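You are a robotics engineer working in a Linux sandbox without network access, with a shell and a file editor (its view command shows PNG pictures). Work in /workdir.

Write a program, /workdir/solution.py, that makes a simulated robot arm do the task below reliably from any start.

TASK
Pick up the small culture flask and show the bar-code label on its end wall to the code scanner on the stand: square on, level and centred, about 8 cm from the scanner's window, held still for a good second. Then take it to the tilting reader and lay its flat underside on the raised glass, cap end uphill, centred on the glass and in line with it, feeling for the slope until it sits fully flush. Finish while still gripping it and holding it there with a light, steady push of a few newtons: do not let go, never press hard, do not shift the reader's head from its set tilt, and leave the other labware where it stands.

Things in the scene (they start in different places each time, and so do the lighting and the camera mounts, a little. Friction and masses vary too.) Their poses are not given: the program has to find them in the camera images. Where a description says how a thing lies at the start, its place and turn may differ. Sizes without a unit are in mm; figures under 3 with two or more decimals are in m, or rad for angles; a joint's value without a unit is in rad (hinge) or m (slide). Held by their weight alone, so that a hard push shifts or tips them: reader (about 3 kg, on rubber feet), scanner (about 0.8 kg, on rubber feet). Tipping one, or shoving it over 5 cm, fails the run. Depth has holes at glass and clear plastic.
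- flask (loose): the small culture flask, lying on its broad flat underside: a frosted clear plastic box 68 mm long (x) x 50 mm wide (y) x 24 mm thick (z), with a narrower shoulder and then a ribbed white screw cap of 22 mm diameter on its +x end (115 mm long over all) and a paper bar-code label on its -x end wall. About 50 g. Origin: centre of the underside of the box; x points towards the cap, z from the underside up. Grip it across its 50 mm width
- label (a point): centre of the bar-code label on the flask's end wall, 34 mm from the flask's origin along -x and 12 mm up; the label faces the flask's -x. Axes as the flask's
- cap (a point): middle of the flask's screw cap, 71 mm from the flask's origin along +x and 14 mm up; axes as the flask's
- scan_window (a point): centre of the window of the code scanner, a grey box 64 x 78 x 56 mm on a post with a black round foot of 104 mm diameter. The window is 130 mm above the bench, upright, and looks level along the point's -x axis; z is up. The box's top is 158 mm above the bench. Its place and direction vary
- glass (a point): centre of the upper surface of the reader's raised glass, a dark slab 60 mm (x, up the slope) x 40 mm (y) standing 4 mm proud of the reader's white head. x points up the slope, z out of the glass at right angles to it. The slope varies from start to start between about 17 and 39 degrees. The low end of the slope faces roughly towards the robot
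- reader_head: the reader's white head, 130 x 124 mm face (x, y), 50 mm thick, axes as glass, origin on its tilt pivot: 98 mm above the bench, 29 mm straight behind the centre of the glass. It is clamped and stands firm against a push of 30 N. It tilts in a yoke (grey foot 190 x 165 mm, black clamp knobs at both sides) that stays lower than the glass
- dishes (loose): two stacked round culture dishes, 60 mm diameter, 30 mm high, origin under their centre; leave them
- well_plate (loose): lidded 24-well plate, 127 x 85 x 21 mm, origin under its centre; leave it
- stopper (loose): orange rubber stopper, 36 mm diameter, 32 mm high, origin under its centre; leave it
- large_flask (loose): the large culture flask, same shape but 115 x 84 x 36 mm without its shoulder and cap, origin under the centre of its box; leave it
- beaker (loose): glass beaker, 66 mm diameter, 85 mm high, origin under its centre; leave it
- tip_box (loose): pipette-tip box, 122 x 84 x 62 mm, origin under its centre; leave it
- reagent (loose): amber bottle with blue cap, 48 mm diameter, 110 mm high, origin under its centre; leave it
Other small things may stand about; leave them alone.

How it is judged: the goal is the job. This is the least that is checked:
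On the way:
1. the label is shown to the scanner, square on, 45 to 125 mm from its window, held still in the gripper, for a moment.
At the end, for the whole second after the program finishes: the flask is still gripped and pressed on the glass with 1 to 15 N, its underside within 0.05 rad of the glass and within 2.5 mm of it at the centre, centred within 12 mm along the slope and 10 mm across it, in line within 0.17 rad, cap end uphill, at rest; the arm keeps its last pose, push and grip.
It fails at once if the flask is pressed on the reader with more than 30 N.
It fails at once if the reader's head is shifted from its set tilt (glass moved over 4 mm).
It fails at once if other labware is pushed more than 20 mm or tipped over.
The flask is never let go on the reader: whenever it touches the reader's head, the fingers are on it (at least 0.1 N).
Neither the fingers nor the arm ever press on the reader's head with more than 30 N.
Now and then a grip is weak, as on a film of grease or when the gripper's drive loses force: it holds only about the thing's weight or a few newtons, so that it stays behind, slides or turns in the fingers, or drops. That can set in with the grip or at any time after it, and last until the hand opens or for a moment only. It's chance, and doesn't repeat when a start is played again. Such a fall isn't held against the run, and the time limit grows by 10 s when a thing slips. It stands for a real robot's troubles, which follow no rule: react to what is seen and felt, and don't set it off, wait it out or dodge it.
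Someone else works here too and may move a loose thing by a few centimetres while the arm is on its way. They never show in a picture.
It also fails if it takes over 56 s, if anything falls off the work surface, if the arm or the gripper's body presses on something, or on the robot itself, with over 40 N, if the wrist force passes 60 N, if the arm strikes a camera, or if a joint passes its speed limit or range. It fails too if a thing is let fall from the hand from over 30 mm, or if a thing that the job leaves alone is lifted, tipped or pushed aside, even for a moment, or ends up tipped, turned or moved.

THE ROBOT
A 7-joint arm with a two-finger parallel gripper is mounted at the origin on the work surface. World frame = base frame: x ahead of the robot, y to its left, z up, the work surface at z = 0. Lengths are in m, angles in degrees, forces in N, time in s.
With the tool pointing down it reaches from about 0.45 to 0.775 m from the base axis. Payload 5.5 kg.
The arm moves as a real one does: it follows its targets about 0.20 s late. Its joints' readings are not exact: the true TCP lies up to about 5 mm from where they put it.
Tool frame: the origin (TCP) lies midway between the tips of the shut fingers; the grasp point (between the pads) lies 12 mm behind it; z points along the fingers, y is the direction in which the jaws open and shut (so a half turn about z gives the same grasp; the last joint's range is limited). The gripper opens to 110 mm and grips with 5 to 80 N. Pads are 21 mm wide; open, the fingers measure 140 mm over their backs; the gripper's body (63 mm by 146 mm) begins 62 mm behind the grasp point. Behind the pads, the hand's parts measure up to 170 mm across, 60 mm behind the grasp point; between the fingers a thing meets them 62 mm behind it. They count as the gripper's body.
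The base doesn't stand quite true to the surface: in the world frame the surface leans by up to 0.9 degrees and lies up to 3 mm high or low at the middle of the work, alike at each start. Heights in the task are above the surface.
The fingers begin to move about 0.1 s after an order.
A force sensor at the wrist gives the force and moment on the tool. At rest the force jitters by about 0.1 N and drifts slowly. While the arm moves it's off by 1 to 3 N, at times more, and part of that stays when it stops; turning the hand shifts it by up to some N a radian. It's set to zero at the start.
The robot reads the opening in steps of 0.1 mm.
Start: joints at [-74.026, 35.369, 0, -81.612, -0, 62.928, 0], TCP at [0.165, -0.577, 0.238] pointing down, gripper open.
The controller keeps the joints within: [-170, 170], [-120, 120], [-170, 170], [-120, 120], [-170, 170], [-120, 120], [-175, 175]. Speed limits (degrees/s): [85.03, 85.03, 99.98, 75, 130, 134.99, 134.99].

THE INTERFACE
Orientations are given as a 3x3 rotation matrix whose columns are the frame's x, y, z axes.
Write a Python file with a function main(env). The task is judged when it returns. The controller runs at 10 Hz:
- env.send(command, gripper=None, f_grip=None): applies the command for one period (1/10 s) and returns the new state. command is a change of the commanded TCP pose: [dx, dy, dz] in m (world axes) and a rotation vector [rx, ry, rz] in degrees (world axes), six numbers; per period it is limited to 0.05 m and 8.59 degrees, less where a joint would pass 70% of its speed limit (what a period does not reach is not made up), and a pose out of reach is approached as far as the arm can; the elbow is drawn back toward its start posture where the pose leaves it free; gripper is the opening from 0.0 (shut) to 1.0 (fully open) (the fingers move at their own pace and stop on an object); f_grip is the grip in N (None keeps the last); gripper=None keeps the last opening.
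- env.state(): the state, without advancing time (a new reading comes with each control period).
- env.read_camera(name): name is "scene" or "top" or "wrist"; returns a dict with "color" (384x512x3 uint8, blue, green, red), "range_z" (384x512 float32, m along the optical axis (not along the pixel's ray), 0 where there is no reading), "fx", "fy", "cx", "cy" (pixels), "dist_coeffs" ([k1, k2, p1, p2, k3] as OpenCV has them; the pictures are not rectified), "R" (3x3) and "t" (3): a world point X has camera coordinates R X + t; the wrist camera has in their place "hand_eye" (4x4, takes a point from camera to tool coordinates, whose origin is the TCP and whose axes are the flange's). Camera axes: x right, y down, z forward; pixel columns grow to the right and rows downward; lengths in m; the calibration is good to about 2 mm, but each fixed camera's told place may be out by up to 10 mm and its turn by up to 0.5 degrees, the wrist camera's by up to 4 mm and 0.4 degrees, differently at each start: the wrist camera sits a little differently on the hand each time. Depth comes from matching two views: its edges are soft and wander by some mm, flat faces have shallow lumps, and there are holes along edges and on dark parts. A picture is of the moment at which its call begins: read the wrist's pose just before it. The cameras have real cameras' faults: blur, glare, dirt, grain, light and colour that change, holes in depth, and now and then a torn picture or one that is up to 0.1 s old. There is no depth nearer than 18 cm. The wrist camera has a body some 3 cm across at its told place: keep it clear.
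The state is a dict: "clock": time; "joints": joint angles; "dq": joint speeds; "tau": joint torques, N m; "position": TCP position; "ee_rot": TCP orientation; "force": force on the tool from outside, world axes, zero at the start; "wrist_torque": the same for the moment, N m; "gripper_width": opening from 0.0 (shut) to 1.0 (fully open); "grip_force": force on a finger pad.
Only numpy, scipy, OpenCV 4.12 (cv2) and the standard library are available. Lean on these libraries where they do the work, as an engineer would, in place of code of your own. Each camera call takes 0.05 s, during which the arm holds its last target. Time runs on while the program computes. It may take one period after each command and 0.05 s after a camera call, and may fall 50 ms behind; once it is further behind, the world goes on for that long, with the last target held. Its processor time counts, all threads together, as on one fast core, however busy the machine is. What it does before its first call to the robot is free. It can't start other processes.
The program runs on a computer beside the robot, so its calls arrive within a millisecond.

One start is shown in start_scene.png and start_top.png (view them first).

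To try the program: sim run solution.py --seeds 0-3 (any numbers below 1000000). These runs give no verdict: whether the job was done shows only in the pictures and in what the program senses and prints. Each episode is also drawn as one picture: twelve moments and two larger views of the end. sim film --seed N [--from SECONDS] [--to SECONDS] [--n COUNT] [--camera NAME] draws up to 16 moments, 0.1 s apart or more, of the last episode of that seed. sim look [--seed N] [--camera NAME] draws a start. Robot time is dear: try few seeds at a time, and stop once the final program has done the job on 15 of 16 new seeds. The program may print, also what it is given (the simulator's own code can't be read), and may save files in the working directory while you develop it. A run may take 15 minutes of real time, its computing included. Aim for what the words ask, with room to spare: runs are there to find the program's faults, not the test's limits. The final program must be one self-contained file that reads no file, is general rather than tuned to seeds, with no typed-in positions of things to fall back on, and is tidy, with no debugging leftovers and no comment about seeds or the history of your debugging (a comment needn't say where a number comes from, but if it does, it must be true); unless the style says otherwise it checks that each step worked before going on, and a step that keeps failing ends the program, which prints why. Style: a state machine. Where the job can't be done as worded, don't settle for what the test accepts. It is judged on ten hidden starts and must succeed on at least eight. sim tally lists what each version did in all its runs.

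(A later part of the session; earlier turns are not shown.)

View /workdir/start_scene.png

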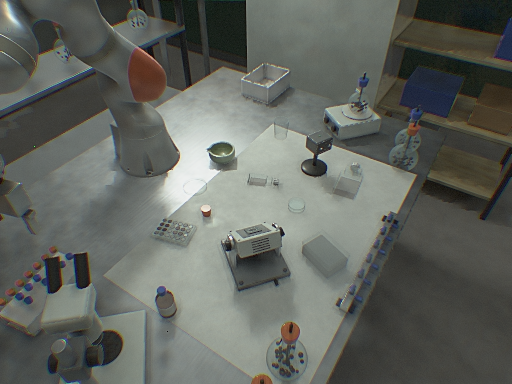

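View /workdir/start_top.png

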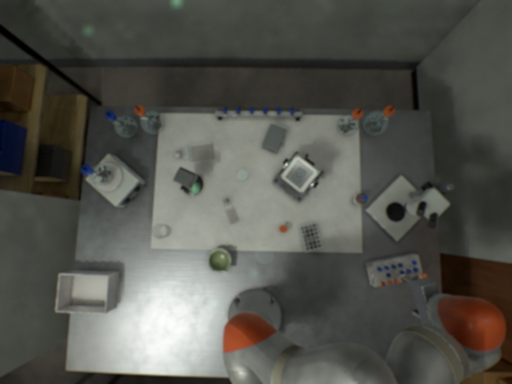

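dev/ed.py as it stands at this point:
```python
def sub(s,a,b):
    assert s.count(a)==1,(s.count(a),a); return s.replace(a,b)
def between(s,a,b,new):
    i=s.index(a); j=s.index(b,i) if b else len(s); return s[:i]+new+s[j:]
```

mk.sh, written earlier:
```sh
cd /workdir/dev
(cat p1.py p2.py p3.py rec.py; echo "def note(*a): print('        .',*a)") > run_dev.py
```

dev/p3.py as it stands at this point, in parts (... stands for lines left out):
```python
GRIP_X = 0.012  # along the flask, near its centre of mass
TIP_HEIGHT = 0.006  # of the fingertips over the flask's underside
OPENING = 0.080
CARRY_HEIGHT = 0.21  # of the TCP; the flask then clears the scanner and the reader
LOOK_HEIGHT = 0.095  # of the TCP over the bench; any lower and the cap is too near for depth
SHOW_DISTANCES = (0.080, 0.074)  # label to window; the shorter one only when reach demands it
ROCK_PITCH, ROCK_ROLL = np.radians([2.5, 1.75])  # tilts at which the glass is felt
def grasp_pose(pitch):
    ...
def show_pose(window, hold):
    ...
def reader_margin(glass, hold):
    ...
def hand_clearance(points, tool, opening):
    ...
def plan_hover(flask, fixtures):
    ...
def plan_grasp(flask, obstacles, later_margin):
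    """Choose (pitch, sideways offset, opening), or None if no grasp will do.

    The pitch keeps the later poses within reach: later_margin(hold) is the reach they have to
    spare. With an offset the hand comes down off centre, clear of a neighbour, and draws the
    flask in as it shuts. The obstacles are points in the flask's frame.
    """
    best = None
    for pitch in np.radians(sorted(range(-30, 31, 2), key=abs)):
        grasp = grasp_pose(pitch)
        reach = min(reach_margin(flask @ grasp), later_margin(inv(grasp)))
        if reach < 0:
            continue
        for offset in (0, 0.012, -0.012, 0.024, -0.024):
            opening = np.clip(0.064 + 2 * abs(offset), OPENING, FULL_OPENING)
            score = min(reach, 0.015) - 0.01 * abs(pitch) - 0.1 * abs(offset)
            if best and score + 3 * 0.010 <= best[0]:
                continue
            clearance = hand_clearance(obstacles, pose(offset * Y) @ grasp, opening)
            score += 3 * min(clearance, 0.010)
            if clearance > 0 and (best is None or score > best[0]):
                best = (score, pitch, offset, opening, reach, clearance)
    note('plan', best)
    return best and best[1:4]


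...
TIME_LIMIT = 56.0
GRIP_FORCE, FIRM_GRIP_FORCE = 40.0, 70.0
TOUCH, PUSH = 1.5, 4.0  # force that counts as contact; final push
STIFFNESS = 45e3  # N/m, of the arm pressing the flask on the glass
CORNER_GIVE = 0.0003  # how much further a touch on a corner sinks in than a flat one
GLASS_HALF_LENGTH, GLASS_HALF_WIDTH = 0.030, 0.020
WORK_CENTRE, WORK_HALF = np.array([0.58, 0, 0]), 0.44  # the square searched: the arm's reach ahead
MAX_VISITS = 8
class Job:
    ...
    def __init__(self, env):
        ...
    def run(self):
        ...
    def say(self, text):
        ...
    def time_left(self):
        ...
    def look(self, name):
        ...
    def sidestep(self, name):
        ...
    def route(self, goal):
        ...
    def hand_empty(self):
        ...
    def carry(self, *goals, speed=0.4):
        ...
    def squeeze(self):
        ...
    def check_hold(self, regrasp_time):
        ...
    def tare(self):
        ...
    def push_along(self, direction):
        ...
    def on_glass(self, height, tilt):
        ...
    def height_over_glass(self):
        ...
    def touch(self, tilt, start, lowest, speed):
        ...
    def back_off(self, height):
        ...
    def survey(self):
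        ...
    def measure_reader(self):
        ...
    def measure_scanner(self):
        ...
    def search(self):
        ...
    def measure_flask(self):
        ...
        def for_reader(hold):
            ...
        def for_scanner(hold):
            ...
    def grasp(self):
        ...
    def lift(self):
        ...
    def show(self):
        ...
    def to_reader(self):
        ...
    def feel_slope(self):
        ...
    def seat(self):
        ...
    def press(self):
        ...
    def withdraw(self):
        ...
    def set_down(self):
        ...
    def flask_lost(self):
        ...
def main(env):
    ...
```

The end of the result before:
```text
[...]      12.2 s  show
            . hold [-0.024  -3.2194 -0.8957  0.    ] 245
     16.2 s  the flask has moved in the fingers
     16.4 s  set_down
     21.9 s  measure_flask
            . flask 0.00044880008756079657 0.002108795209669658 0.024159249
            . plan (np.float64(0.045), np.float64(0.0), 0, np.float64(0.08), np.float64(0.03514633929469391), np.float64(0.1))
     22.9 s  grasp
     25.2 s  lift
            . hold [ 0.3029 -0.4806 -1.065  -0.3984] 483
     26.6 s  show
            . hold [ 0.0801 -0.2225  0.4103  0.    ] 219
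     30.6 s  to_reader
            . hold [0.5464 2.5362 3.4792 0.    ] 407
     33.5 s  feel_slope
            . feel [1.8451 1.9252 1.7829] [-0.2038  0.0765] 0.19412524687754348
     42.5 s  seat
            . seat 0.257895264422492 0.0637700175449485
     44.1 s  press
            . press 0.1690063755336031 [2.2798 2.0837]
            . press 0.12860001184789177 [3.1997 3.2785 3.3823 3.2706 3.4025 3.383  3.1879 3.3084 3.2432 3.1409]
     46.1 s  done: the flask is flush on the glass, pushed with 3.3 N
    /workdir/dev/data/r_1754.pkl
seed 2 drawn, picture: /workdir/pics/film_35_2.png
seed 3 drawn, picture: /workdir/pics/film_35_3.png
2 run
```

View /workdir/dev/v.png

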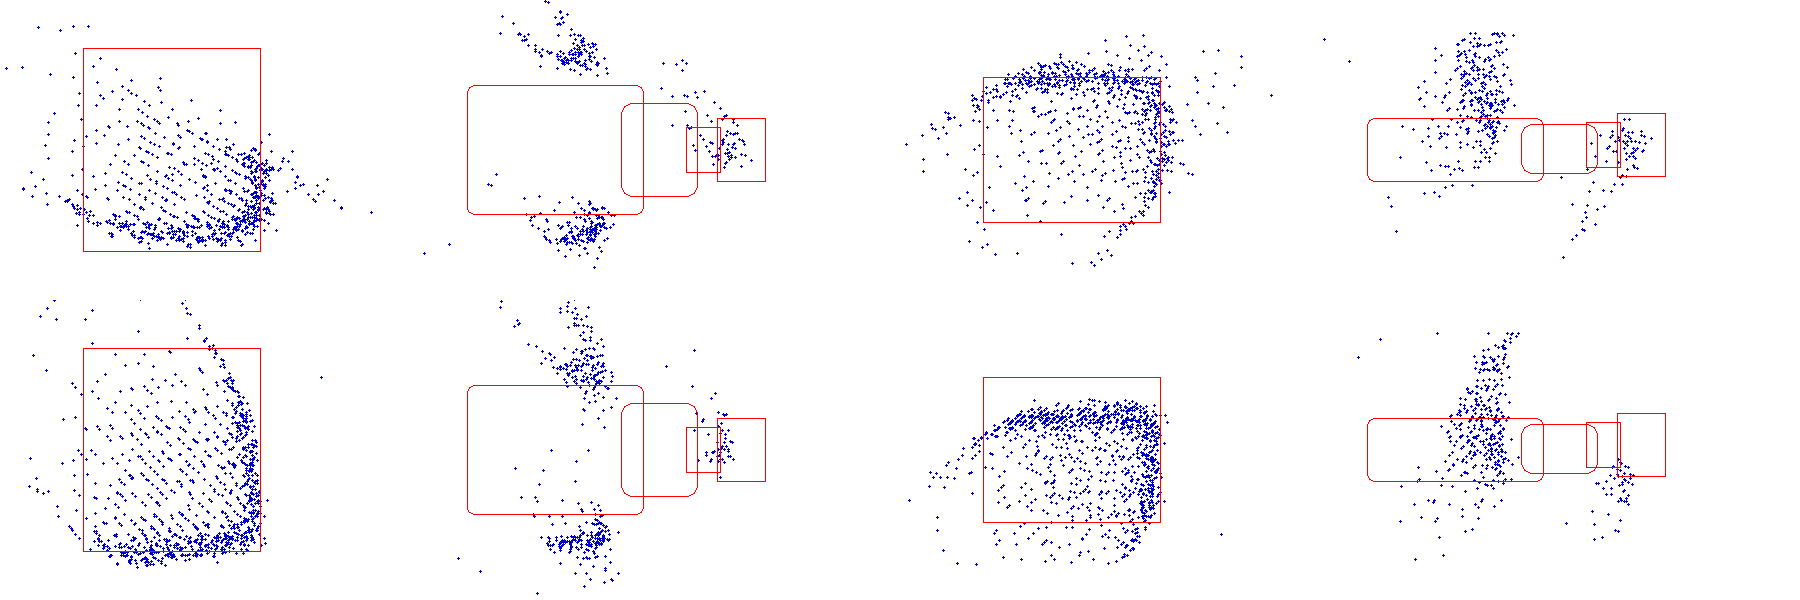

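```bash
cd /workdir/dev; python3 - <<'E'
from ed import *
s=open('p3.py').read()
s=sub(s,"best = (score, pitch, offset, opening, reach, clearance)","best = (score, pitch, offset, opening)")
s=sub(s,"best[1:4]","best[1:]")
open('p3.py','w').write(s)
E
cat >> mk.sh <<'E'
cat p1.py p2.py p3.py | grep -v "^ *note(" > ../solution.py
E
sh mk.sh; cd ..; cat solution.py | head -c 29000; awk 'length>120{print FILENAME": "NR}' solution.py
```

```bash
cd /workdir; sed -n '/^# -* the job/,$p' solution.py
```

```text
"""Show a culture flask's label to the scanner, then hold the flask flush on the reader's glass.

Poses are 4x4 matrices. Lengths are in m, angles in rad and forces in N unless a name says otherwise.
All seeing is done with depth: clear plastic and anything nearer than 18 cm leave sharp-edged
holes in it, whatever the lighting, and those outlines are fitted with models.
"""
import itertools

import cv2
import numpy as np
from scipy import ndimage, optimize
from scipy.spatial.transform import Rotation

X, Y, Z = np.eye(3)


class Failure(Exception):
    """A step cannot be done; the message says why."""


# ---------------------------------------------------------------- geometry

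def pose(position=(0, 0, 0), rotvec=(0, 0, 0)):
    T = np.eye(4)
    T[:3, :3], T[:3, 3] = cv2.Rodrigues(np.array(rotvec, float))[0], position
    return T


def frame(origin, x, z):
    """Pose with its z axis along z and its x axis as near to x as it can be."""
    z = z / np.linalg.norm(z)
    y = np.cross(z, x)
    y /= np.linalg.norm(y)
    T = pose(origin)
    T[:3, :3] = np.c_[np.cross(y, z), y, z]
    return T


def inv(T):
    return np.linalg.inv(T)


def apply(T, points):
    return points @ T[:3, :3].T + T[:3, 3]


def rotvec_of(T):
    return Rotation.from_matrix(T[:3, :3]).as_rotvec()


def gap(A, B):
    """Distance and angle between two poses."""
    D = inv(A) @ B
    return np.linalg.norm(D[:3, 3]), np.linalg.norm(rotvec_of(D))


def at_height(T, z):
    return pose((0, 0, z - T[2, 3])) @ T


def fit_plane(points, tolerances):
    """Pose of a plane (z up) through points, dropping outliers with each tolerance in turn."""
    keep = np.ones(len(points), bool)
    for tolerance in tolerances:
        if keep.sum() < 20:
            return None
        centre = points[keep].mean(0)
        normal = np.linalg.eigh(np.cov(points[keep].T))[1][:, 0]
        keep = abs((points - centre) @ normal) < tolerance
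    return frame(centre, X, normal * np.sign(normal[2]))


def box(x, y, z, radius=0.0):
    """Points on the rounded corners of a box with the given (low, high) ranges."""
    corners = np.array(list(itertools.product(x, y, z)))
    inward = np.sign(corners.mean(0) - corners) * radius
    directions = (X, Y, Z, X + Y, X + Z, Y + Z, X + Y + Z)
    return np.unique(np.vstack([corners + inward * (1 - d / np.linalg.norm(d)) for d in directions]), axis=0)


def cylinder(x, radius, height):
    """Rim points of a cylinder that lies along x."""
    turns = np.linspace(0, 2 * np.pi, 16, endpoint=False)
    return np.array([(end, radius * np.cos(a), height + radius * np.sin(a)) for end in x for a in turns])


# Convex parts of the flask in its own frame, sized to its outline in the depth pictures,
# and of the fully open fingers in the tool frame.
FLASK_CLEAR = [box((-0.034, 0.0334), (-0.0249, 0.0249), (0, 0.024), 0.0026),
               box((0.025, 0.0542), (-0.0179, 0.0179), (0.003, 0.022), 0.0039),
               cylinder((0.050, 0.063), 0.0086, 0.014)]
FLASK_WHOLE = FLASK_CLEAR + [cylinder((0.062, 0.0805), 0.012, 0.014)]
FINGERS = [box((-0.0105, 0.0105), (side * inner, side * 0.070), (back, 0))
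           for side in (-1, 1) for inner, back in ((0.055, -0.024), (0.059, -0.060))]


# ---------------------------------------------------------------- perception

class Camera:
    """One camera's calibration, with the ray of each pixel."""

    def __init__(self, shot):
        self.matrix = np.array([[shot["fx"], 0, shot["cx"]], [0, shot["fy"], shot["cy"]], [0, 0, 1]])
        self.distortion = np.array(shot["dist_coeffs"], float)
        rows, columns = shot["range_z"].shape
        self.maps = cv2.initUndistortRectifyMap(self.matrix, self.distortion, None, self.matrix,
                                                (columns, rows), cv2.CV_32FC1)
        u, v = np.meshgrid(np.arange(columns), np.arange(rows))
        self.rays = (np.dstack([u, v, np.ones_like(u)]) @ inv(self.matrix).T).astype(np.float32)
        if "hand_eye" in shot:
            self.mount = np.array(shot["hand_eye"], float)
        else:
            self.mount = inv(np.r_[np.c_[shot["R"], shot["t"]], [[0, 0, 0, 1]]])


class View:
    """A rectified depth picture and the pose of the camera that took it."""

    def __init__(self, camera, depth, camera_pose):
        self.camera, self.pose = camera, camera_pose
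        self.depth = cv2.remap(depth, *camera.maps, cv2.INTER_NEAREST, borderMode=cv2.BORDER_REPLICATE)
        self.valid = self.depth > 0
        self.holes = cv2.morphologyEx((~self.valid).astype(np.uint8), cv2.MORPH_OPEN, np.ones((3, 3)))
        across, down = (np.argwhere(np.diff(self.holes, axis=axis))[:, ::-1] for axis in (1, 0))
        self.edges = np.vstack([across + (0.5, 0), down + (0, 0.5)])

    def points(self, reference):
        """Each pixel's point in the frame `reference`."""
        return cv2.transform(self.camera.rays * self.depth[..., None], (inv(reference) @ self.pose)[:3])

    def pixels(self, T, points):
        """Pixel positions of points given in the frame T."""
        p = apply(inv(self.pose) @ T, points) @ self.camera.matrix.T
        return (p[..., :2] / p[..., 2:]).astype(np.float32)

    def onto_plane(self, image, plane, half, cell):
        """An image resampled on a square of a plane; columns run along its x, rows along its y."""
        ticks = np.arange(-half, half + cell / 2, cell)
        x, y = np.meshgrid(ticks, ticks)
        where = self.pixels(plane, np.dstack([x, y, np.zeros_like(x)]))
        return cv2.remap(image.astype(np.float32), where, None, cv2.INTER_LINEAR), ticks


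def outline_distance(view, T, parts, pixels):
    """Signed distance in pixels (outside is positive) to the outline of convex parts posed at T."""
    distances = []
    for part in parts:
        hull = cv2.convexHull(view.pixels(T, part))[:, 0]
        edges = np.roll(hull, -1, axis=0) - hull
        normals = edges[:, ::-1] * (1, -1) / np.linalg.norm(edges, axis=1, keepdims=True)
        distances.append((pixels @ normals.T - (hull * normals).sum(1)).max(1))
    return np.min(distances, axis=0)


def outline_support(view, T, parts):
    """Length in pixels of the hole edges that lie on the outline of parts posed at T."""
    return np.count_nonzero(abs(outline_distance(view, T, parts, view.edges)) < 1.5)


def fit_outline(view, place, parts, count, reach):
    """Fit the `count` parameters of place(parameters) -> pose to the edges of the depth holes.

    Edges within `reach` pixels of the first guess are used. Returns the parameters and their support.
    """
    values = np.zeros(count)
    edges = view.edges[abs(outline_distance(view, place(values), parts, view.edges)) < reach]
    if len(edges) < 20:
        return values, 0
    sample = edges[::len(edges) // 250 + 1]

    def misfit(v):
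        return outline_distance(view, place(v), parts, sample)

    for scale in (reach / 3, 1.0):
        values = optimize.least_squares(misfit, values, jac=lambda v: optimize.approx_fprime(v, misfit, 1e-4),
                                        loss="cauchy", f_scale=scale, x_scale="jac", ftol=3e-3, max_nfev=10).x
    return values, outline_support(view, place(values), parts)


def find_bench(view):
    points = view.points(np.eye(4))[::3, ::3][view.valid[::3, ::3]]
    radius = np.hypot(points[:, 0], points[:, 1])
    bench = fit_plane(points[(abs(points[:, 2]) < 0.025) & (radius > 0.3) & (radius < 0.9) & (points[:, 0] > 0.2)],
                      (0.010, 0.005, 0.003, 0.003))
    if bench is None:
        raise Failure("the bench cannot be seen")
    return bench


def raised_faces(view, bench, low, high):
    """The main flat face of each thing seen between two heights.

    Yields its centre pose (x along the short side), its sides, its height and its tilt in degrees.
    """
    def tidy(mask):
        return cv2.morphologyEx(cv2.medianBlur(mask.astype(np.uint8), 3), cv2.MORPH_OPEN, np.ones((3, 3)))

    cloud = view.points(bench)
    labels, _ = ndimage.label(tidy(view.valid & (cloud[..., 2] > low) & (cloud[..., 2] < high)))
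    for label, window in enumerate(ndimage.find_objects(labels), 1):
        points, blob = cloud[window].astype(float), (labels[window] == label) & view.valid[window]
        if blob.sum() < 100:
            continue
        spread = np.linalg.norm(points[..., :2] - np.median(points[blob, :2], axis=0), axis=2)
        plane = fit_plane(points[blob & (spread < np.quantile(spread[blob], 0.35))], (0.008, 0.005, 0.005))
        if plane is None:
            continue
        local = apply(inv(plane), points)
        flat = blob & (abs(local[..., 2]) < 0.008)
        patches, count = ndimage.label(tidy(flat))
        if count == 0:
            continue
        flat &= patches == np.bincount(patches.ravel())[1:].argmax() + 1
        centre, sides, degrees = cv2.minAreaRect(local[flat, :2].astype(np.float32))
        face = plane @ pose((*centre, 0), np.radians(degrees + (90 if sides[0] > sides[1] else 0)) * Z)
        if 0.35 < np.hypot(*(bench @ face)[:2, 3]) < 0.85:
            yield bench @ face, sorted(sides), face[2, 3], np.degrees(np.arccos(min(face[2, 2], 1)))


def find_reader(view, bench):
    """Rough pose of the reader's face, x uphill."""
    for face, (short, long), height, tilt in raised_faces(view, bench, 0.075, 0.2):
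        if 10 < tilt < 48 and abs(height - 0.122) < 0.02 and 0.10 < short and long < 0.19:
            return frame(face[:3, 3], bench[:3, 2], face[:3, 2])
    return None


def find_scanner_top(view, bench):
    """Pose of the top of the scanner's box, x at right angles to the window, either way round."""
    for face, (short, long), height, tilt in raised_faces(view, bench, 0.135, 0.18):
        if tilt < 12 and abs(height - 0.158) < 0.012 and 0.045 < short < 0.08 and 0.06 < long < 0.10:
            return frame(face[:3, 3], face[:3, 0], bench[:3, 2])
    return None


def best_match(layers, ticks, turns):
    """Best (score, x, y, turn) for a sum of correlations of (map, template) pairs, templates turned."""
    best = (-np.inf,)
    for turn in turns:
        score = 0
        for image, template in layers:
            middle = (len(template) - 1) / 2
            turned = cv2.warpAffine(template, cv2.getRotationMatrix2D((middle, middle), -np.degrees(turn), 1),
                                    template.shape)
            score = score + cv2.filter2D(image, -1, turned, borderType=cv2.BORDER_CONSTANT)
        _, peak, _, (column, row) = cv2.minMaxLoc(score)
        best = max(best, (peak, ticks[column], ticks[row], turn))
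    return best


def stencil(half, cell, rectangles):
    """Square template that is 1 inside the rectangles (x from, x to, half width) and 0 outside."""
    ticks = np.arange(-round(half / cell), round(half / cell) + 1) * cell
    x, y = np.meshgrid(ticks, ticks)
    covers = [np.clip(np.minimum(np.minimum(x - a, b - x), w - abs(y)) / cell + 0.5, 0, 1) for a, b, w in rectangles]
    return np.max(covers, axis=0).astype(np.float32)


def contrast(inner, outer):
    """Template that gives the mean over `inner` less the mean over the rest of `outer`."""
    ring = outer - inner
    return inner / inner.sum() - ring / ring.sum()


def find_glass(view, rough):
    """Pose of the reader's glass: the face's plane, and the slab that stands 4 mm proud of it."""
    cell = 0.001
    centre = rough
    for _ in range(2):
        p = view.points(centre)
        x, y = abs(p[..., 0]), abs(p[..., 1])
        rim = view.valid & (x < 0.054) & (y < 0.052) & (abs(p[..., 2]) < 0.02) & ((x > 0.038) | (y > 0.028))
        plane = fit_plane(p[rim][::2].astype(float), (0.005, 0.003, 0.002))
        if plane is None:
            return None
        face = centre @ plane @ pose((-plane[0, 3], -plane[1, 3], 0.004))
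        relief = view.points(face)[..., 2]
        proud = np.where(view.valid, np.clip(relief / 0.004 + 1, 0, 1), 0.5)
        proud, ticks = view.onto_plane(proud, face, 0.075, cell)
        slab = contrast(stencil(0.05, cell, [(-0.03, 0.03, 0.02)]), stencil(0.05, cell, [(-0.038, 0.038, 0.028)]))
        score, x, y, turn = best_match([(proud, slab)], ticks, np.radians(np.arange(-6, 7)))
        centre = face @ pose((x, y, 0), turn * Z)
    return centre if score > 0.35 else None


def find_flask(view, bench, near, half):
    """Pose of the flask on the bench, looked for within `half` of the point `near`."""
    cell = max(0.003, half / 80)
    x, y, _ = apply(inv(bench), near)
    area = bench @ pose((x, y, 0))
    height = view.points(area)[..., 2]
    holes, ticks = view.onto_plane(view.holes, area @ pose(0.014 * Z), half, cell)
    low, _ = view.onto_plane(view.valid & (height > 0.010) & (height < 0.035), area @ pose(0.02 * Z), half, cell)
    body = contrast(stencil(0.084, cell, [(-0.034, 0.034, 0.025), (0, 0.054, 0.018)]),
                    stencil(0.084, cell, [(-0.050, 0.048, 0.039), (0, 0.078, 0.032)]))
    cap = stencil(0.084, cell, [(0.063, 0.079, 0.008)])
    score, x, y, turn = best_match([(holes, body), (low, 0.4 * cap / cap.sum())], ticks,
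                                   np.radians(np.arange(0, 360, 12)))
    if score < 0.95:
        return None
    rough = area @ pose((x, y, 0), turn * Z)

    def place(v):
        return rough @ pose((v[0], v[1], 0), v[2] * Z)

    pixel = np.linalg.norm(view.pose[:3, 3] - rough[:3, 3]) / view.camera.matrix[0, 0]
    values, support = fit_outline(view, place, FLASK_CLEAR, 3, max(3, 0.008 / pixel))
    return place(values) if support * pixel > 0.19 else None


def find_window(view, bench, rough):
    """Pose at the centre of the scanner's window, x looking out of it.

    The window is in one of the box's two long walls; a cable stub sticks out of the other.
    """
    top = find_scanner_top(view, bench)
    if top is None or gap(top, rough)[0] > 0.04:
        return None
    solid = np.where(view.valid, view.points(bench)[..., 2] > 0.08, 0.6)
    solid, ticks = view.onto_plane(solid, top @ pose(-0.035 * Z), 0.06, 0.001)
    middle = solid[abs(ticks) < 0.004]
    ahead, behind = (middle[:, abs(ticks - side * 0.047) < 0.005].mean() for side in (1, -1))
    if abs(ahead - behind) < 0.15:
        return None
    return top @ pose(rotvec=np.pi * Z * (ahead > behind)) @ pose((0.034, 0, -0.028))


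def cap_height(view, flask):
    """Height of the top of the cap: 25 mm when the flask is the right way up, 21 mm when not."""
    p = view.points(flask)
    crest = p[view.valid & (abs(p[..., 0] - 0.071) < 0.006) & (abs(p[..., 1]) < 0.004), 2]
    return np.median(crest) if len(crest) else np.nan


def things_near(view, flask):
    """Points, in the flask's frame, of whatever stands on the bench round it."""
    p = view.points(flask)
    smooth = cv2.morphologyEx(view.depth, cv2.MORPH_GRADIENT, np.ones((3, 3))) < 0.01
    opaque = p[view.valid & smooth & (p[..., 2] > 0.008)][::3]
    camera = inv(flask) @ view.pose
    fingertip_row = int(view.pixels(view.pose @ inv(view.camera.mount), -0.016 * X)[1])
    rays = view.camera.rays[:fingertip_row][view.holes[:fingertip_row] > 0][::5] @ camera[:3, :3].T
    clear = camera[:3, 3] + rays * (0.02 - camera[2, 3]) / rays[:, 2:]
    points = np.vstack([opaque, clear])
    own = (abs(points[:, 0] - 0.023) < 0.066) & (abs(points[:, 1]) < 0.033) & (points[:, 2] < 0.04)
    return points[~own & (np.hypot(points[:, 0], points[:, 1]) < 0.16)]


def fixture_points(glass, window):
    """Points that fill the reader's head, yoke and clamp knobs, and the scanner's box."""
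    def block(*half):
        return np.array(list(itertools.product(*(np.linspace(-h, h, int(h / 0.006) + 2) for h in half))))

    reader = np.vstack([block(0.065, 0.062, 0.025), block(0.035, 0.076, 0.030), block(0.018, 0.090, 0.018)])
    return np.vstack([apply(glass @ pose(-0.029 * Z), reader),
                      apply(window @ pose(-0.040 * X), block(0.042, 0.039, 0.028))])


def shifted(hold, x=0.0, z=0.0, pitch=0.0, y=0.0):
    """The flask's pose in the tool frame after sliding, and turning about the axis of the pads."""
    return pose(-0.012 * Z) @ pose(rotvec=pitch * Y) @ pose(0.012 * Z) @ hold @ pose((x, y, z))


def measure_hold(view, tool, seen, first):
    """How far the flask has moved in the fingers from the pose `seen`: (x, z, pitch, y), or None if unknown.

    Clear things behind the flask can hide part of its outline, so a move counts only if it fits
    the outline clearly better, or if the camera sees through where the flask should be. The
    `first` look at a grip needs a full outline instead, and also settles y.
    """
    def covers(guess):
        inside = np.zeros(view.holes.shape, np.uint8)
        for part in FLASK_WHOLE:
            cv2.fillConvexPoly(inside, np.round(cv2.convexHull(view.pixels(tool @ guess, part))).astype(np.int32), 1)
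        return np.count_nonzero(cv2.erode(inside, np.ones((7, 7))) & (1 - view.holes)) < 60

    def fit(start):
        def full(v):
            return np.r_[start, 0] + np.r_[v, 0][:4]

        values, support = fit_outline(view, lambda v: tool @ shifted(seen, *full(v)), FLASK_WHOLE, 3 + first, 14)
        return full(values), support * covers(shifted(seen, *full(values)))

    values, support = fit((0, 0, 0))
    if covers(seen):
        needed = 350 if first else max(200, outline_support(view, tool @ seen, FLASK_WHOLE) + 35)
        return values if support > needed else np.zeros(4)
    for start in ((0, -0.008, 0.15), (0, -0.004, 0.4), (0, -0.004, -0.25), (-0.012, 0, 0), (0.012, 0, 0)):
        if support > 350:
            break
        values, support = max((values, support), fit(start), key=lambda result: result[1])
    return values if support > 230 else None


# ---------------------------------------------------------------- arm

PERIOD = 0.1
SHOULDER, UPPER_ARM, FOREARM, WRIST_TO_TCP = 0.36, 0.42, 0.40, 0.2835
SPAN = (0.414, 0.813)  # usable shoulder-to-wrist distances, from elbow at its limit to nearly straight
ARM_SPEEDS, WRIST_SPEED = 0.55 * np.radians([85, 85, 75]), 0.55 * np.radians(130)  # joints 1, 2, 4; 5 to 7
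FULL_OPENING = 0.110
DOWN = pose(rotvec=np.pi * Y)  # turns a frame into a tool that points down it, camera on its +x side


def wrist_of(tool):
    return tool[:3, 3] - WRIST_TO_TCP * tool[:3, 2] - SHOULDER * Z


def reach_margin(tool):
    span = np.linalg.norm(wrist_of(tool))
    return min(span - SPAN[0], SPAN[1] - span)


def posture(tool):
    """Elbow-up angles of joints 1, 2 and 4 for a tool pose, and the hand's turn on the forearm."""
    w = wrist_of(tool)
    bend = np.arccos(np.clip((w @ w - UPPER_ARM ** 2 - FOREARM ** 2) / (2 * UPPER_ARM * FOREARM), -1, 1))
    swing = np.arctan2(w[1], w[0])
    lean = np.arctan2(np.hypot(*w[:2]), w[2]) - np.arctan2(FOREARM * np.sin(bend), UPPER_ARM + FOREARM * np.cos(bend))
    return np.array([swing, lean, bend]), inv(pose(rotvec=swing * Z) @ pose(rotvec=(lean + bend) * Y)) @ tool


def within_reach(tool):
    """The tool pose, shifted towards or away from the base axis until the arm can reach it."""
    w = wrist_of(tool)
    radius = np.hypot(*w[:2])
    span = np.clip(np.linalg.norm(w), *SPAN)
    return pose(np.r_[w[:2] / radius * (np.sqrt(span ** 2 - w[2] ** 2) - radius), 0]) @ tool


def to_swing(tool):
    """(azimuth, radius, height, yaw, pitch, roll) of a tool pose.

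    Straight lines in these coordinates swing round the base and keep the last joint in its range.
    """
    azimuth = np.arctan2(tool[1, 3], tool[0, 3])
    turn = Rotation.from_matrix((pose(rotvec=-azimuth * Z) @ tool @ DOWN)[:3, :3]).as_euler("ZYX")
    return np.r_[azimuth, np.hypot(*tool[:2, 3]), tool[2, 3], turn]


def from_swing(coordinates):
    azimuth, radius, height, yaw, pitch, roll = coordinates
    turn = pose(rotvec=yaw * Z) @ pose(rotvec=pitch * Y) @ pose(rotvec=roll * X)
    return within_reach(pose(rotvec=azimuth * Z) @ pose((radius, 0, height)) @ turn @ DOWN)


def trajectory(poses, speed):
    """Swing coordinates, one row per period, of a path through poses, with ramps and rounded corners."""
    corners = [to_swing(T) for T in poses]
    path = np.vstack([np.linspace(a, b, 10, endpoint=False) for a, b in zip(corners, corners[1:])] + corners[-1:])
    samples = [from_swing(row) for row in path]
    joints, hands = zip(*map(posture, samples))
    travel, turn = np.transpose([gap(a, b) for a, b in zip(samples, samples[1:])])
    durations = np.max([(abs(np.diff(joints, axis=0)) / ARM_SPEEDS).max(1),
                        [gap(a, b)[1] / WRIST_SPEED for a, b in zip(hands, hands[1:])],
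                        travel / speed, turn * 0.35 / speed], axis=0)
    times = np.r_[0, np.cumsum(durations + 1e-6)]
    ticks = np.linspace(0, times[-1], int(times[-1] / PERIOD) + 2)
    steady = np.transpose([np.interp(ticks, times, column) for column in path.T])
    ramp = 4 if times[-1] > 0.25 else 2
    padded = np.pad(steady, ((ramp - 2, ramp - 1), (0, 0)), mode="edge")
    return np.lib.stride_tricks.sliding_window_view(padded, ramp, axis=0).mean(2)


class Arm:
    """Keeps the commanded tool pose, and moves it smoothly."""

    def __init__(self, env):
        self.env = env
        self.state = env.state()
        self.target = self.tool

    @property
    def tool(self):
        T = pose(self.state["position"])
        T[:3, :3] = self.state["ee_rot"]
        return T

    @property
    def opening(self):
        return self.state["gripper_width"] * FULL_OPENING

    def step(self, goal=None, **gripper):
        goal = self.target if goal is None else goal
        command = np.r_[goal[:3, 3] - self.target[:3, 3], np.degrees(rotvec_of(goal @ inv(self.target)))]
        self.state = self.env.send(command, **gripper)
        self.target = goal

    def wait(self, periods):
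        for _ in range(periods):
            self.step()

    def set_gripper(self, opening, force=None):
        self.step(gripper=opening / FULL_OPENING, f_grip=force)

    def move(self, *goals, speed=0.45, stop=None):
        """Move through poses. Returns False if stop() ended the move early."""
        for coordinates in trajectory((self.target, *goals), speed):
            self.step(from_swing(coordinates))
            if stop and stop():
                return False
        return True

    def settle(self):
        """Wait until the arm is at rest, and make up what the controller did not carry out."""
        for _ in range(3):
            self.step()
            for _ in range(12):
                before = self.tool
                self.step()
                distance, angle = gap(before, self.tool)
                if distance < 0.0004 and angle < 0.0015:
                    break
            distance, angle = gap(self.tool, self.target)
            if distance < 0.0015 and angle < 0.005:
                return
            goal, self.target = self.target, self.tool
            self.move(goal, speed=0.1)
        raise Failure("the arm does not reach its target")


# ---------------------------------------------------------------- grasp planning

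GRIP_X = 0.012  # along the flask, near its centre of mass
TIP_HEIGHT = 0.006  # of the fingertips over the flask's underside
OPENING = 0.080
CARRY_HEIGHT = 0.21  # of the TCP; the flask then clears the scanner and the reader
LOOK_HEIGHT = 0.095  # of the TCP over the bench; any lower and the cap is too near for depth
SHOW_DISTANCES = (0.080, 0.074)  # label to window; the shorter one only when reach demands it
ROCK_PITCH, ROCK_ROLL = np.radians([2.5, 1.75])  # tilts at which the glass is felt


def grasp_pose(pitch):
    """Tool pose in the flask's frame; a positive pitch leans the hand over the cap."""
    height = TIP_HEIGHT + 0.012 * np.cos(pitch) + 0.0105 * abs(np.sin(pitch))
    return pose((GRIP_X, 0, height), pitch * Y) @ DOWN @ pose(0.012 * Z)


def show_pose(window, hold):
    """Tool pose that shows the label."""
    options = [window @ pose((distance + 0.034, 0, -0.012)) @ inv(hold) for distance in SHOW_DISTANCES]
    return options[0] if reach_margin(options[0]) > 0 else max(options, key=reach_margin)


def reader_margin(glass, hold):
    """Reach to spare while feeling for the slope."""
    return min(reach_margin(glass @ pose(0.005 * Z, side * (ROCK_PITCH + 0.02) * Y) @ inv(hold)) for side in (-1, 1))


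def hand_clearance(points, tool, opening):
    """Least distance from points to the fingers, the body and the camera as they come down to `tool`."""
    blocks = [((0, 0, -0.037), (0.011, opening / 2 + 0.015, 0.037)),
              ((0, 0, -0.085), (0.032, 0.085, 0.013)),
              ((0, 0, -0.150), (0.032, 0.073, 0.076)),
              ((-0.0725, 0.0144, -0.138), (0.018, 0.018, 0.018))]
    points = points[np.linalg.norm((points - tool[:3, 3])[:, :2], axis=1) < 0.16]
    local = apply(inv(tool), np.vstack([points - rise * Z for rise in (0, 0.03, 0.06)]))
    beyond = np.array([abs(local - centre) - half for centre, half in blocks])
    distance = np.linalg.norm(np.maximum(beyond, 0), axis=2) + np.minimum(beyond.max(2), 0)
    return distance.min(initial=0.1)


def plan_hover(flask, fixtures):
    """Tool pose for a close look at the flask, moved off centre or higher if a fixture is near."""
    for height in (LOOK_HEIGHT, 0.13, 0.17):
        for x, y in ((0, 0), (0, 0.02), (0, -0.02), (-0.03, 0), (0.03, 0), (0, 0.04), (0, -0.04)):
            hover = within_reach(flask @ pose((GRIP_X + x, y, height)) @ DOWN)
            if hand_clearance(fixtures, hover, OPENING) > 0.02:
                return hover
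    return at_height(hover, CARRY_HEIGHT)


def plan_grasp(flask, obstacles, later_margin):
    """Choose (pitch, sideways offset, opening), or None if no grasp will do.

    The pitch keeps the later poses within reach: later_margin(hold) is the reach they have to
    spare. With an offset the hand comes down off centre, clear of a neighbour, and draws the
    flask in as it shuts. The obstacles are points in the flask's frame.
    """
    best = None
    for pitch in np.radians(sorted(range(-30, 31, 2), key=abs)):
        grasp = grasp_pose(pitch)
        reach = min(reach_margin(flask @ grasp), later_margin(inv(grasp)))
        if reach < 0:
            continue
        for offset in (0, 0.012, -0.012, 0.024, -0.024):
            opening = np.clip(0.064 + 2 * abs(offset), OPENING, FULL_OPENING)
            score = min(reach, 0.015) - 0.01 * abs(pitch) - 0.1 * abs(offset)
            if best and score + 3 * 0.010 <= best[0]:
                continue
            clearance = hand_clearance(obstacles, pose(offset * Y) @ grasp, opening)
            score += 3 * min(clearance, 0.010)
            if clearance > 0 and (best is None or score > best[0]):
                best = (score, pitch, offset, opening)
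    return best and best[1:]


# ---------------------------------------------------------------- the job

TIME_LIMIT = 56.0
GRIP_FORCE, FIRM_GRIP_FORCE = 40.0, 70.0
TOUCH, PUSH = 1.5, 4.0  # force that counts as contact; final push
STIFFNESS = 45e3  # N/m, of the arm pressing the flask on the glass
CORNER_GIVE = 0.0003  # how much further a touch on a corner sinks in than a flat one
GLASS_HALF_LENGTH, GLASS_HALF_WIDTH = 0.030, 0.020
WORK_CENTRE, WORK_HALF = np.array([0.58, 0, 0]), 0.44  # the square searched: the arm's reach ahead
MAX_VISITS = 8


class Job:
    """State machine: each state is a method that returns the next state, or None when done."""

    def __init__(self, env):
        self.env = env
        self.arm = Arm(env)
        self.cameras = {}
        self.visits = {}
        self.grip_force = GRIP_FORCE
        self.shown = False
        self.dropped = False
        self.bench = self.glass = self.window = self.scanner_top = None
        self.flask = None  # where it lies, or lay when it was picked up
        self.hold = self.planned_hold = None  # the flask's pose in the tool frame
        self.seen_hold = None  # the same as the wrist camera sees it
        self.plan = None
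        self.tilt = np.zeros(2)  # roll and pitch from the seen glass to the felt one
        self.flush_height = 0.0
        self.zero = np.zeros(3)

    def run(self):
        state = self.survey
        while state:
            name = state.__name__
            self.visits[name] = self.visits.get(name, 0) + 1
            if self.visits[name] > MAX_VISITS:
                raise Failure(f"step '{name}' keeps failing")
            self.say(name)
            state = state()

    # ---- helpers

    def say(self, text):
        print(f"{self.arm.state['clock']:5.1f} s  {text}")

    def time_left(self):
        return TIME_LIMIT - self.arm.state["clock"]

    def look(self, name):
        self.arm.state = self.env.state()
        shot = self.env.read_camera(name)
        if name not in self.cameras:
            self.cameras[name] = Camera(shot)
        camera = self.cameras[name]
        return View(camera, shot["range_z"], self.arm.tool @ camera.mount if name == "wrist" else camera.mount)

    def sidestep(self, name):
        """A different viewpoint for each new try of a state, to get out of glare."""
        tries
```

```text
# ---------------------------------------------------------------- the job

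TIME_LIMIT = 56.0
GRIP_FORCE, FIRM_GRIP_FORCE = 40.0, 70.0
TOUCH, PUSH = 1.5, 4.0  # force that counts as contact; final push
STIFFNESS = 45e3  # N/m, of the arm pressing the flask on the glass
CORNER_GIVE = 0.0003  # how much further a touch on a corner sinks in than a flat one
GLASS_HALF_LENGTH, GLASS_HALF_WIDTH = 0.030, 0.020
WORK_CENTRE, WORK_HALF = np.array([0.58, 0, 0]), 0.44  # the square searched: the arm's reach ahead
MAX_VISITS = 8


class Job:
    """State machine: each state is a method that returns the next state, or None when done."""

    def __init__(self, env):
        self.env = env
        self.arm = Arm(env)
        self.cameras = {}
        self.visits = {}
        self.grip_force = GRIP_FORCE
        self.shown = False
        self.dropped = False
        self.bench = self.glass = self.window = self.scanner_top = None
        self.flask = None  # where it lies, or lay when it was picked up
        self.hold = self.planned_hold = None  # the flask's pose in the tool frame
        self.seen_hold = None  # the same as the wrist camera sees it
        self.plan = None
        self.tilt = np.zeros(2)  # roll and pitch from the seen glass to the felt one
        self.flush_height = 0.0
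        self.zero = np.zeros(3)

    def run(self):
        state = self.survey
        while state:
            name = state.__name__
            self.visits[name] = self.visits.get(name, 0) + 1
            if self.visits[name] > MAX_VISITS:
                raise Failure(f"step '{name}' keeps failing")
            self.say(name)
            state = state()

    # ---- helpers

    def say(self, text):
        print(f"{self.arm.state['clock']:5.1f} s  {text}")

    def time_left(self):
        return TIME_LIMIT - self.arm.state["clock"]

    def look(self, name):
        self.arm.state = self.env.state()
        shot = self.env.read_camera(name)
        if name not in self.cameras:
            self.cameras[name] = Camera(shot)
        camera = self.cameras[name]
        return View(camera, shot["range_z"], self.arm.tool @ camera.mount if name == "wrist" else camera.mount)

    def sidestep(self, name):
        """A different viewpoint for each new try of a state, to get out of glare."""
        tries = self.visits[name]
        return 0.02 * (tries // 2) * (-1) ** tries

    def route(self, goal):
        """Poses that lead to a goal: straight if it is close by, else up, across and down."""
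        here = self.arm.target
        if np.linalg.norm((goal - here)[:2, 3]) < 0.05:
            return [goal]
        return [at_height(T, max(T[2, 3], CARRY_HEIGHT)) for T in (here, goal)] + [goal]

    def hand_empty(self):
        return self.arm.opening < 0.010

    def carry(self, *goals, speed=0.4):
        """Move through the goals and come to rest, stopping early if the flask falls."""
        if self.arm.move(*goals, speed=speed, stop=self.hand_empty):
            self.arm.settle()

    def squeeze(self):
        self.grip_force = FIRM_GRIP_FORCE
        self.arm.set_gripper(0, self.grip_force)

    def check_hold(self, regrasp_time):
        """Update the flask's pose in the hand. Returns a recovery state, or None to go on.

        A grip that is weak or has slipped is renewed, unless the flask is still usably held and
        less than `regrasp_time`, the time needed to finish by way of a new grip, is left.
        """
        first = self.seen_hold is None
        seen = self.hold if first else self.seen_hold
        for _ in range(2):
            if self.hand_empty():
                return self.flask_lost
            change = measure_hold(self.look("wrist"), self.arm.tool, seen, first)
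            if change is not None:
                self.seen_hold = shifted(seen, *change)
                break
            self.arm.step()
        noise = (0.003, 0.0035, 0.07) if first else (0.002, 0.002, 0.035)
        if change is None or (abs(change[:3]) > noise).any():
            self.say("the flask has moved in the fingers")
            self.hold = None if change is None else shifted(self.hold, *change[:3])
            self.squeeze()
        elif self.arm.state["grip_force"] < 0.6 * self.grip_force:
            self.say("the grip is weak")
            self.squeeze()
        else:
            return None
        if self.hold is not None and self.time_left() < regrasp_time:
            distance, angle = gap(self.hold, self.planned_hold)
            if distance < 0.008 and angle < 0.2:
                return None
        return self.set_down

    def tare(self):
        readings = [self.arm.state["force"]]
        self.arm.step()
        self.zero = np.mean(readings + [self.arm.state["force"]], axis=0)

    def push_along(self, direction):
        return (self.arm.state["force"] - self.zero) @ direction

    def on_glass(self, height, tilt):
        """Tool pose that holds the flask's origin at a height over the glass, with a roll and a pitch."""
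        return self.glass @ pose(height * Z, (*tilt, 0)) @ inv(self.hold)

    def height_over_glass(self):
        return (inv(self.glass) @ self.arm.tool @ self.hold)[2, 3]

    def touch(self, tilt, start, lowest, speed):
        """Lower the tilted flask until it meets the glass.

        Returns the height of its origin at first contact, or None if nothing firm is met where it should be.
        """
        normal = self.glass[:3, 2]
        if not self.arm.move(self.on_glass(start, tilt), speed=0.075, stop=lambda: self.push_along(normal) > 6):
            return None
        self.arm.wait(1)
        if self.push_along(normal) < TOUCH:
            self.tare()
        height = start
        while height > lowest and not self.hand_empty():
            height -= speed(height) * PERIOD
            self.arm.step(self.on_glass(height, tilt))
            force = self.push_along(normal)
            if force > TOUCH:
                return self.height_over_glass() + force / STIFFNESS
        return None

    def back_off(self, height):
        """Lift the flask straight off the glass, in one period, to a height."""
        now = (inv(self.glass) @ self.arm.target @ self.hold)[2, 3]
        self.arm.step(pose((height - now) * self.glass[:3, 2]) @ self.arm.target)

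    # ---- states

    def survey(self):
        """Find the reader, the scanner and the flask roughly, with the overhead camera."""
        view = self.look("top")
        self.bench = find_bench(view)
        self.glass, self.scanner_top = find_reader(view, self.bench), find_scanner_top(view, self.bench)
        if self.glass is None or self.scanner_top is None:
            self.say("the reader or the scanner is not seen")
            return self.survey
        self.flask = find_flask(view, self.bench, WORK_CENTRE, WORK_HALF)
        # Up and towards the base first, so that the hand swings clear of tall things at the bench's edge.
        self.arm.move(at_height(pose(-0.13 * self.arm.target[:3, 3]) @ self.arm.target, 0.28))
        return self.measure_reader

    def measure_reader(self):
        above = frame(self.glass[:3, 3], self.glass[:3, 0], Z) @ pose((-0.03, self.sidestep("measure_reader"), 0.13))
        self.arm.move(above @ DOWN)
        self.arm.settle()
        view = self.look("wrist")
        # The fingers centre the flask, so the camera's sideways error would not cancel: measure it on them.
        error, support = fit_outline(view, lambda v: self.arm.tool @ pose(v), FINGERS, 3, 16)
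        if support > 200:
            view.camera.mount[1, 3] -= error[1]
            view.pose = self.arm.tool @ view.camera.mount
        glass = find_glass(view, self.glass)
        if glass is None:
            self.say("the glass is not seen")
            return self.measure_reader
        self.glass = glass
        return self.measure_scanner

    def measure_scanner(self):
        origin, across = self.scanner_top[:3, 3], self.scanner_top[:3, 0]
        above = frame(origin, across * np.sign(across[:2] @ origin[:2]), Z)
        self.arm.move(above @ pose((-0.072, self.sidestep("measure_scanner"), 0.10)) @ DOWN)
        self.arm.settle()
        view = self.look("wrist")
        self.window = find_window(view, find_bench(view), self.scanner_top)
        if self.window is None:
            self.say("the scanner's window is not seen")
            return self.measure_scanner
        return self.search if self.flask is None else self.measure_flask

    def search(self):
        """Look for the flask from above; if it is not seen, swing the arm aside for the next look."""
        self.arm.move(at_height(self.arm.target, max(self.arm.target[2, 3], CARRY_HEIGHT)))
        self.arm.settle()
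        for name, near, half in (("wrist", self.arm.tool[:3, 3], 0.24), ("top", WORK_CENTRE, WORK_HALF)):
            view = self.look(name)
            self.flask = find_flask(view, find_bench(view), near, half)
            if self.flask is not None:
                return self.measure_flask
        self.say("the flask is not seen lying flat on the bench")
        azimuth = np.arctan2(self.arm.target[1, 3], self.arm.target[0, 3])
        azimuth -= np.copysign(0.5, azimuth)
        self.arm.move(pose(rotvec=azimuth * Z) @ pose((0.55, 0, 0.28)) @ DOWN)
        return self.search

    def measure_flask(self):
        fixtures = fixture_points(self.glass, self.window)
        self.arm.set_gripper(OPENING)
        self.arm.move(*self.route(plan_hover(self.flask, fixtures)))
        self.arm.settle()
        view = self.look("wrist")
        self.bench = find_bench(view)
        flask = find_flask(view, self.bench, self.flask[:3, 3], 0.13)
        if flask is None:
            return self.search
        distance, angle = gap(flask, self.flask)
        self.flask = flask
        if distance > 0.025 or angle > 0.3:
            return self.measure_flask
        if self.dropped and cap_height(view, flask) < 0.0225:
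            raise Failure("the flask has landed upside down")
        obstacles = np.vstack([things_near(view, flask), apply(inv(flask), fixtures)])

        def for_reader(hold):
            return reader_margin(self.glass, hold)

        def for_scanner(hold):
            return reach_margin(show_pose(self.window, hold))

        if self.shown:
            self.plan = plan_grasp(flask, obstacles, for_reader)
        else:  # if no one grip serves both places, the flask is gripped anew between them
            self.plan = (plan_grasp(flask, obstacles, lambda hold: min(for_scanner(hold), for_reader(hold)))
                         or plan_grasp(flask, obstacles, for_scanner))
        if self.plan is None:
            raise Failure("no grip on the flask is both clear of its neighbours and within reach")
        if outline_support(self.look("wrist"), flask, FLASK_CLEAR) < 0.6 * outline_support(view, flask, FLASK_CLEAR):
            self.say("the flask has just been moved")
            return self.measure_flask
        return self.grasp

    def grasp(self):
        pitch, offset, opening = self.plan
        self.hold = self.planned_hold = inv(grasp_pose(pitch))
        self.seen_hold = None
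        self.flask = self.flask @ pose(offset * Y)
        goal = self.flask @ inv(self.hold)
        above = pose(0.06 * Z) @ goal
        self.zero = self.arm.state["force"]
        self.arm.move(above, speed=0.25)
        self.arm.set_gripper(opening, self.grip_force)
        if self.arm.move(goal, speed=0.1, stop=lambda: self.push_along(Z) > 8):
            self.arm.settle()
            self.arm.set_gripper(0)
            self.arm.wait(4)
            if abs(self.arm.opening - 0.050) < 0.003 and self.arm.state["grip_force"] > 0.6 * self.grip_force:
                return self.lift
            self.say(f"bad grip: {self.arm.opening * 1000:.0f} mm, {self.arm.state['grip_force']:.0f} N")
            self.arm.set_gripper(opening)
            self.arm.wait(3)
        else:
            self.say("the hand met something on the way down")
        self.arm.move(above, speed=0.25)
        return self.measure_flask

    def lift(self):
        self.carry(pose(0.085 * Z) @ self.arm.target, speed=0.2)
        return self.check_hold(regrasp_time=22 if self.shown else 27) or (self.to_reader if self.shown else self.show)

    def show(self):
        goal = show_pose(self.window, self.hold)
        self.carry(*self.route(goal))
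        hold = self.hold
        if not self.hand_empty():
            self.arm.wait(14)
        recovery = self.check_hold(regrasp_time=31)
        if recovery:
            self.shown = self.hold is hold and not self.hand_empty()
            return recovery
        if self.hold is not hold:
            return self.show
        self.shown = True
        return self.to_reader if reader_margin(self.glass, self.hold) > -0.002 else self.set_down

    def to_reader(self):
        self.carry(*self.route(self.on_glass(0.08, (0, 0))))
        self.tilt = np.zeros(2)
        return self.check_hold(regrasp_time=25) or self.feel_slope

    def feel_slope(self):
        """Find the tilt at which the flask is flush, from how high it stands when tilted either way.

        A tilted flask stands on an edge of the glass, its centre raised by the half size of the
        glass times the tilt. Touches on three corners thus give the pitch and the roll.
        """
        levers = np.array([GLASS_HALF_WIDTH, GLASS_HALF_LENGTH])
        rock = np.array([ROCK_ROLL, ROCK_PITCH])
        expected = levers @ rock
        start, lowest = expected + 0.007, expected - 0.005
        self.carry(self.on_glass(start, self.tilt + rock), speed=0.15)
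        self.tare()
        heights = []
        # Each touch comes with the most that the height can change at the next one.
        for signs, change in (((1, 1), 2 * levers[1] * rock[1]), ((1, -1), 2 * levers[0] * rock[0]), ((-1, -1), 0)):
            height = self.touch(self.tilt + rock * signs, start, lowest,
                                lambda h: 0.004 if not heights and h > expected + 0.003 else 0.0023)
            if height is None:
                self.say("the flask does not meet the glass as it should")
                return self.withdraw
            heights.append(height)
            start, lowest = height + change + 0.0004, height - change - 0.001
            self.back_off(max(start, height + 0.0015))
        error = np.array([heights[2] - heights[1], heights[1] - heights[0]]) / (2 * levers)
        self.tilt = self.tilt + error
        self.flush_height = heights[0] - levers @ (rock - error) + CORNER_GIVE
        if (abs(error) > 0.85 * rock).any():  # the flush tilt may lie beyond the tilts tried
            self.back_off(start + 0.004)
            return self.feel_slope
        return self.seat

    def seat(self):
        """Lay the flask down at the felt tilt; if it is flush it goes as low as the touches foretold."""
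        height = self.touch(self.tilt, self.flush_height + 0.0006, self.flush_height - 0.002, lambda h: 0.0008)
        if height is None:
            self.say("the flask does not meet the glass as foretold")
            return self.withdraw
        if abs(height - self.flush_height) > 0.0006 and self.time_left() > 16:
            self.say("the flask does not sit as foretold")
            return self.withdraw
        self.flush_height = height
        return self.press

    def press(self):
        """Set the push, and finish once it has stayed steady for a second with the arm still."""
        height = self.flush_height - PUSH / STIFFNESS
        for attempt in range(8):
            self.arm.step(self.on_glass(height, self.tilt))
            self.arm.wait(3)
            forces = []
            while len(forces) < 2 or abs(np.mean(forces[-2:]) - PUSH) < 1:
                if len(forces) == 10:
                    self.say(f"done: the flask is flush on the glass, pushed with {np.mean(forces):.1f} N")
                    return None
                self.arm.step()
                forces.append(self.push_along(self.glass[:3, 2]))
            if self.hand_empty():
                break
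            height += (np.mean(forces[-2:]) - PUSH) / STIFFNESS
            if attempt == 3:
                self.squeeze()
        self.say("the grip does not bear the push")
        return self.withdraw

    def withdraw(self):
        """Lift the flask off the reader and see what has become of the grip."""
        if self.hand_empty():
            return self.flask_lost
        self.back_off(self.height_over_glass() + 0.002)
        self.squeeze()
        self.carry(self.on_glass(0.08, self.tilt), speed=0.15)
        retry = self.feel_slope if self.visits["withdraw"] % 2 else self.set_down
        return self.check_hold(regrasp_time=16) or retry

    def set_down(self):
        """Put the flask back where it was picked up and let go, ready for a new grip."""
        hold = self.planned_hold if self.hold is None else self.hold
        goal = self.flask @ inv(hold)
        # A flask whose pose is unknown may hang cap down: a light grip lets it swing level on the bench.
        start, speed = (0.07, 0.02) if self.hold is None else (0.005, 0.003)
        self.carry(*self.route(pose(start * Z) @ goal), speed=0.35)
        if self.hand_empty():
            return self.flask_lost
        if self.hold is None:
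            self.arm.set_gripper(0, 10)
        self.tare()
        for height in np.arange(start, -0.002, -speed * PERIOD):
            self.arm.step(pose(height * Z) @ goal)
            if self.push_along(Z) > (12 if self.hold is None else 2.5):
                break
        self.arm.step(pose(0.0005 * Z) @ self.arm.tool, gripper=0.064 / FULL_OPENING)
        self.arm.wait(3)
        self.arm.move(pose(0.06 * Z) @ self.arm.target, speed=0.25)
        self.dropped |= self.hold is None
        return self.measure_flask

    def flask_lost(self):
        self.grip_force = FIRM_GRIP_FORCE
        self.dropped = True
        self.arm.set_gripper(OPENING)
        return self.search


def main(env):
    cv2.setNumThreads(1)
    job = Job(env)
    try:
        job.run()
    except Failure as failure:
        job.say(f"stopped: {failure}")
```

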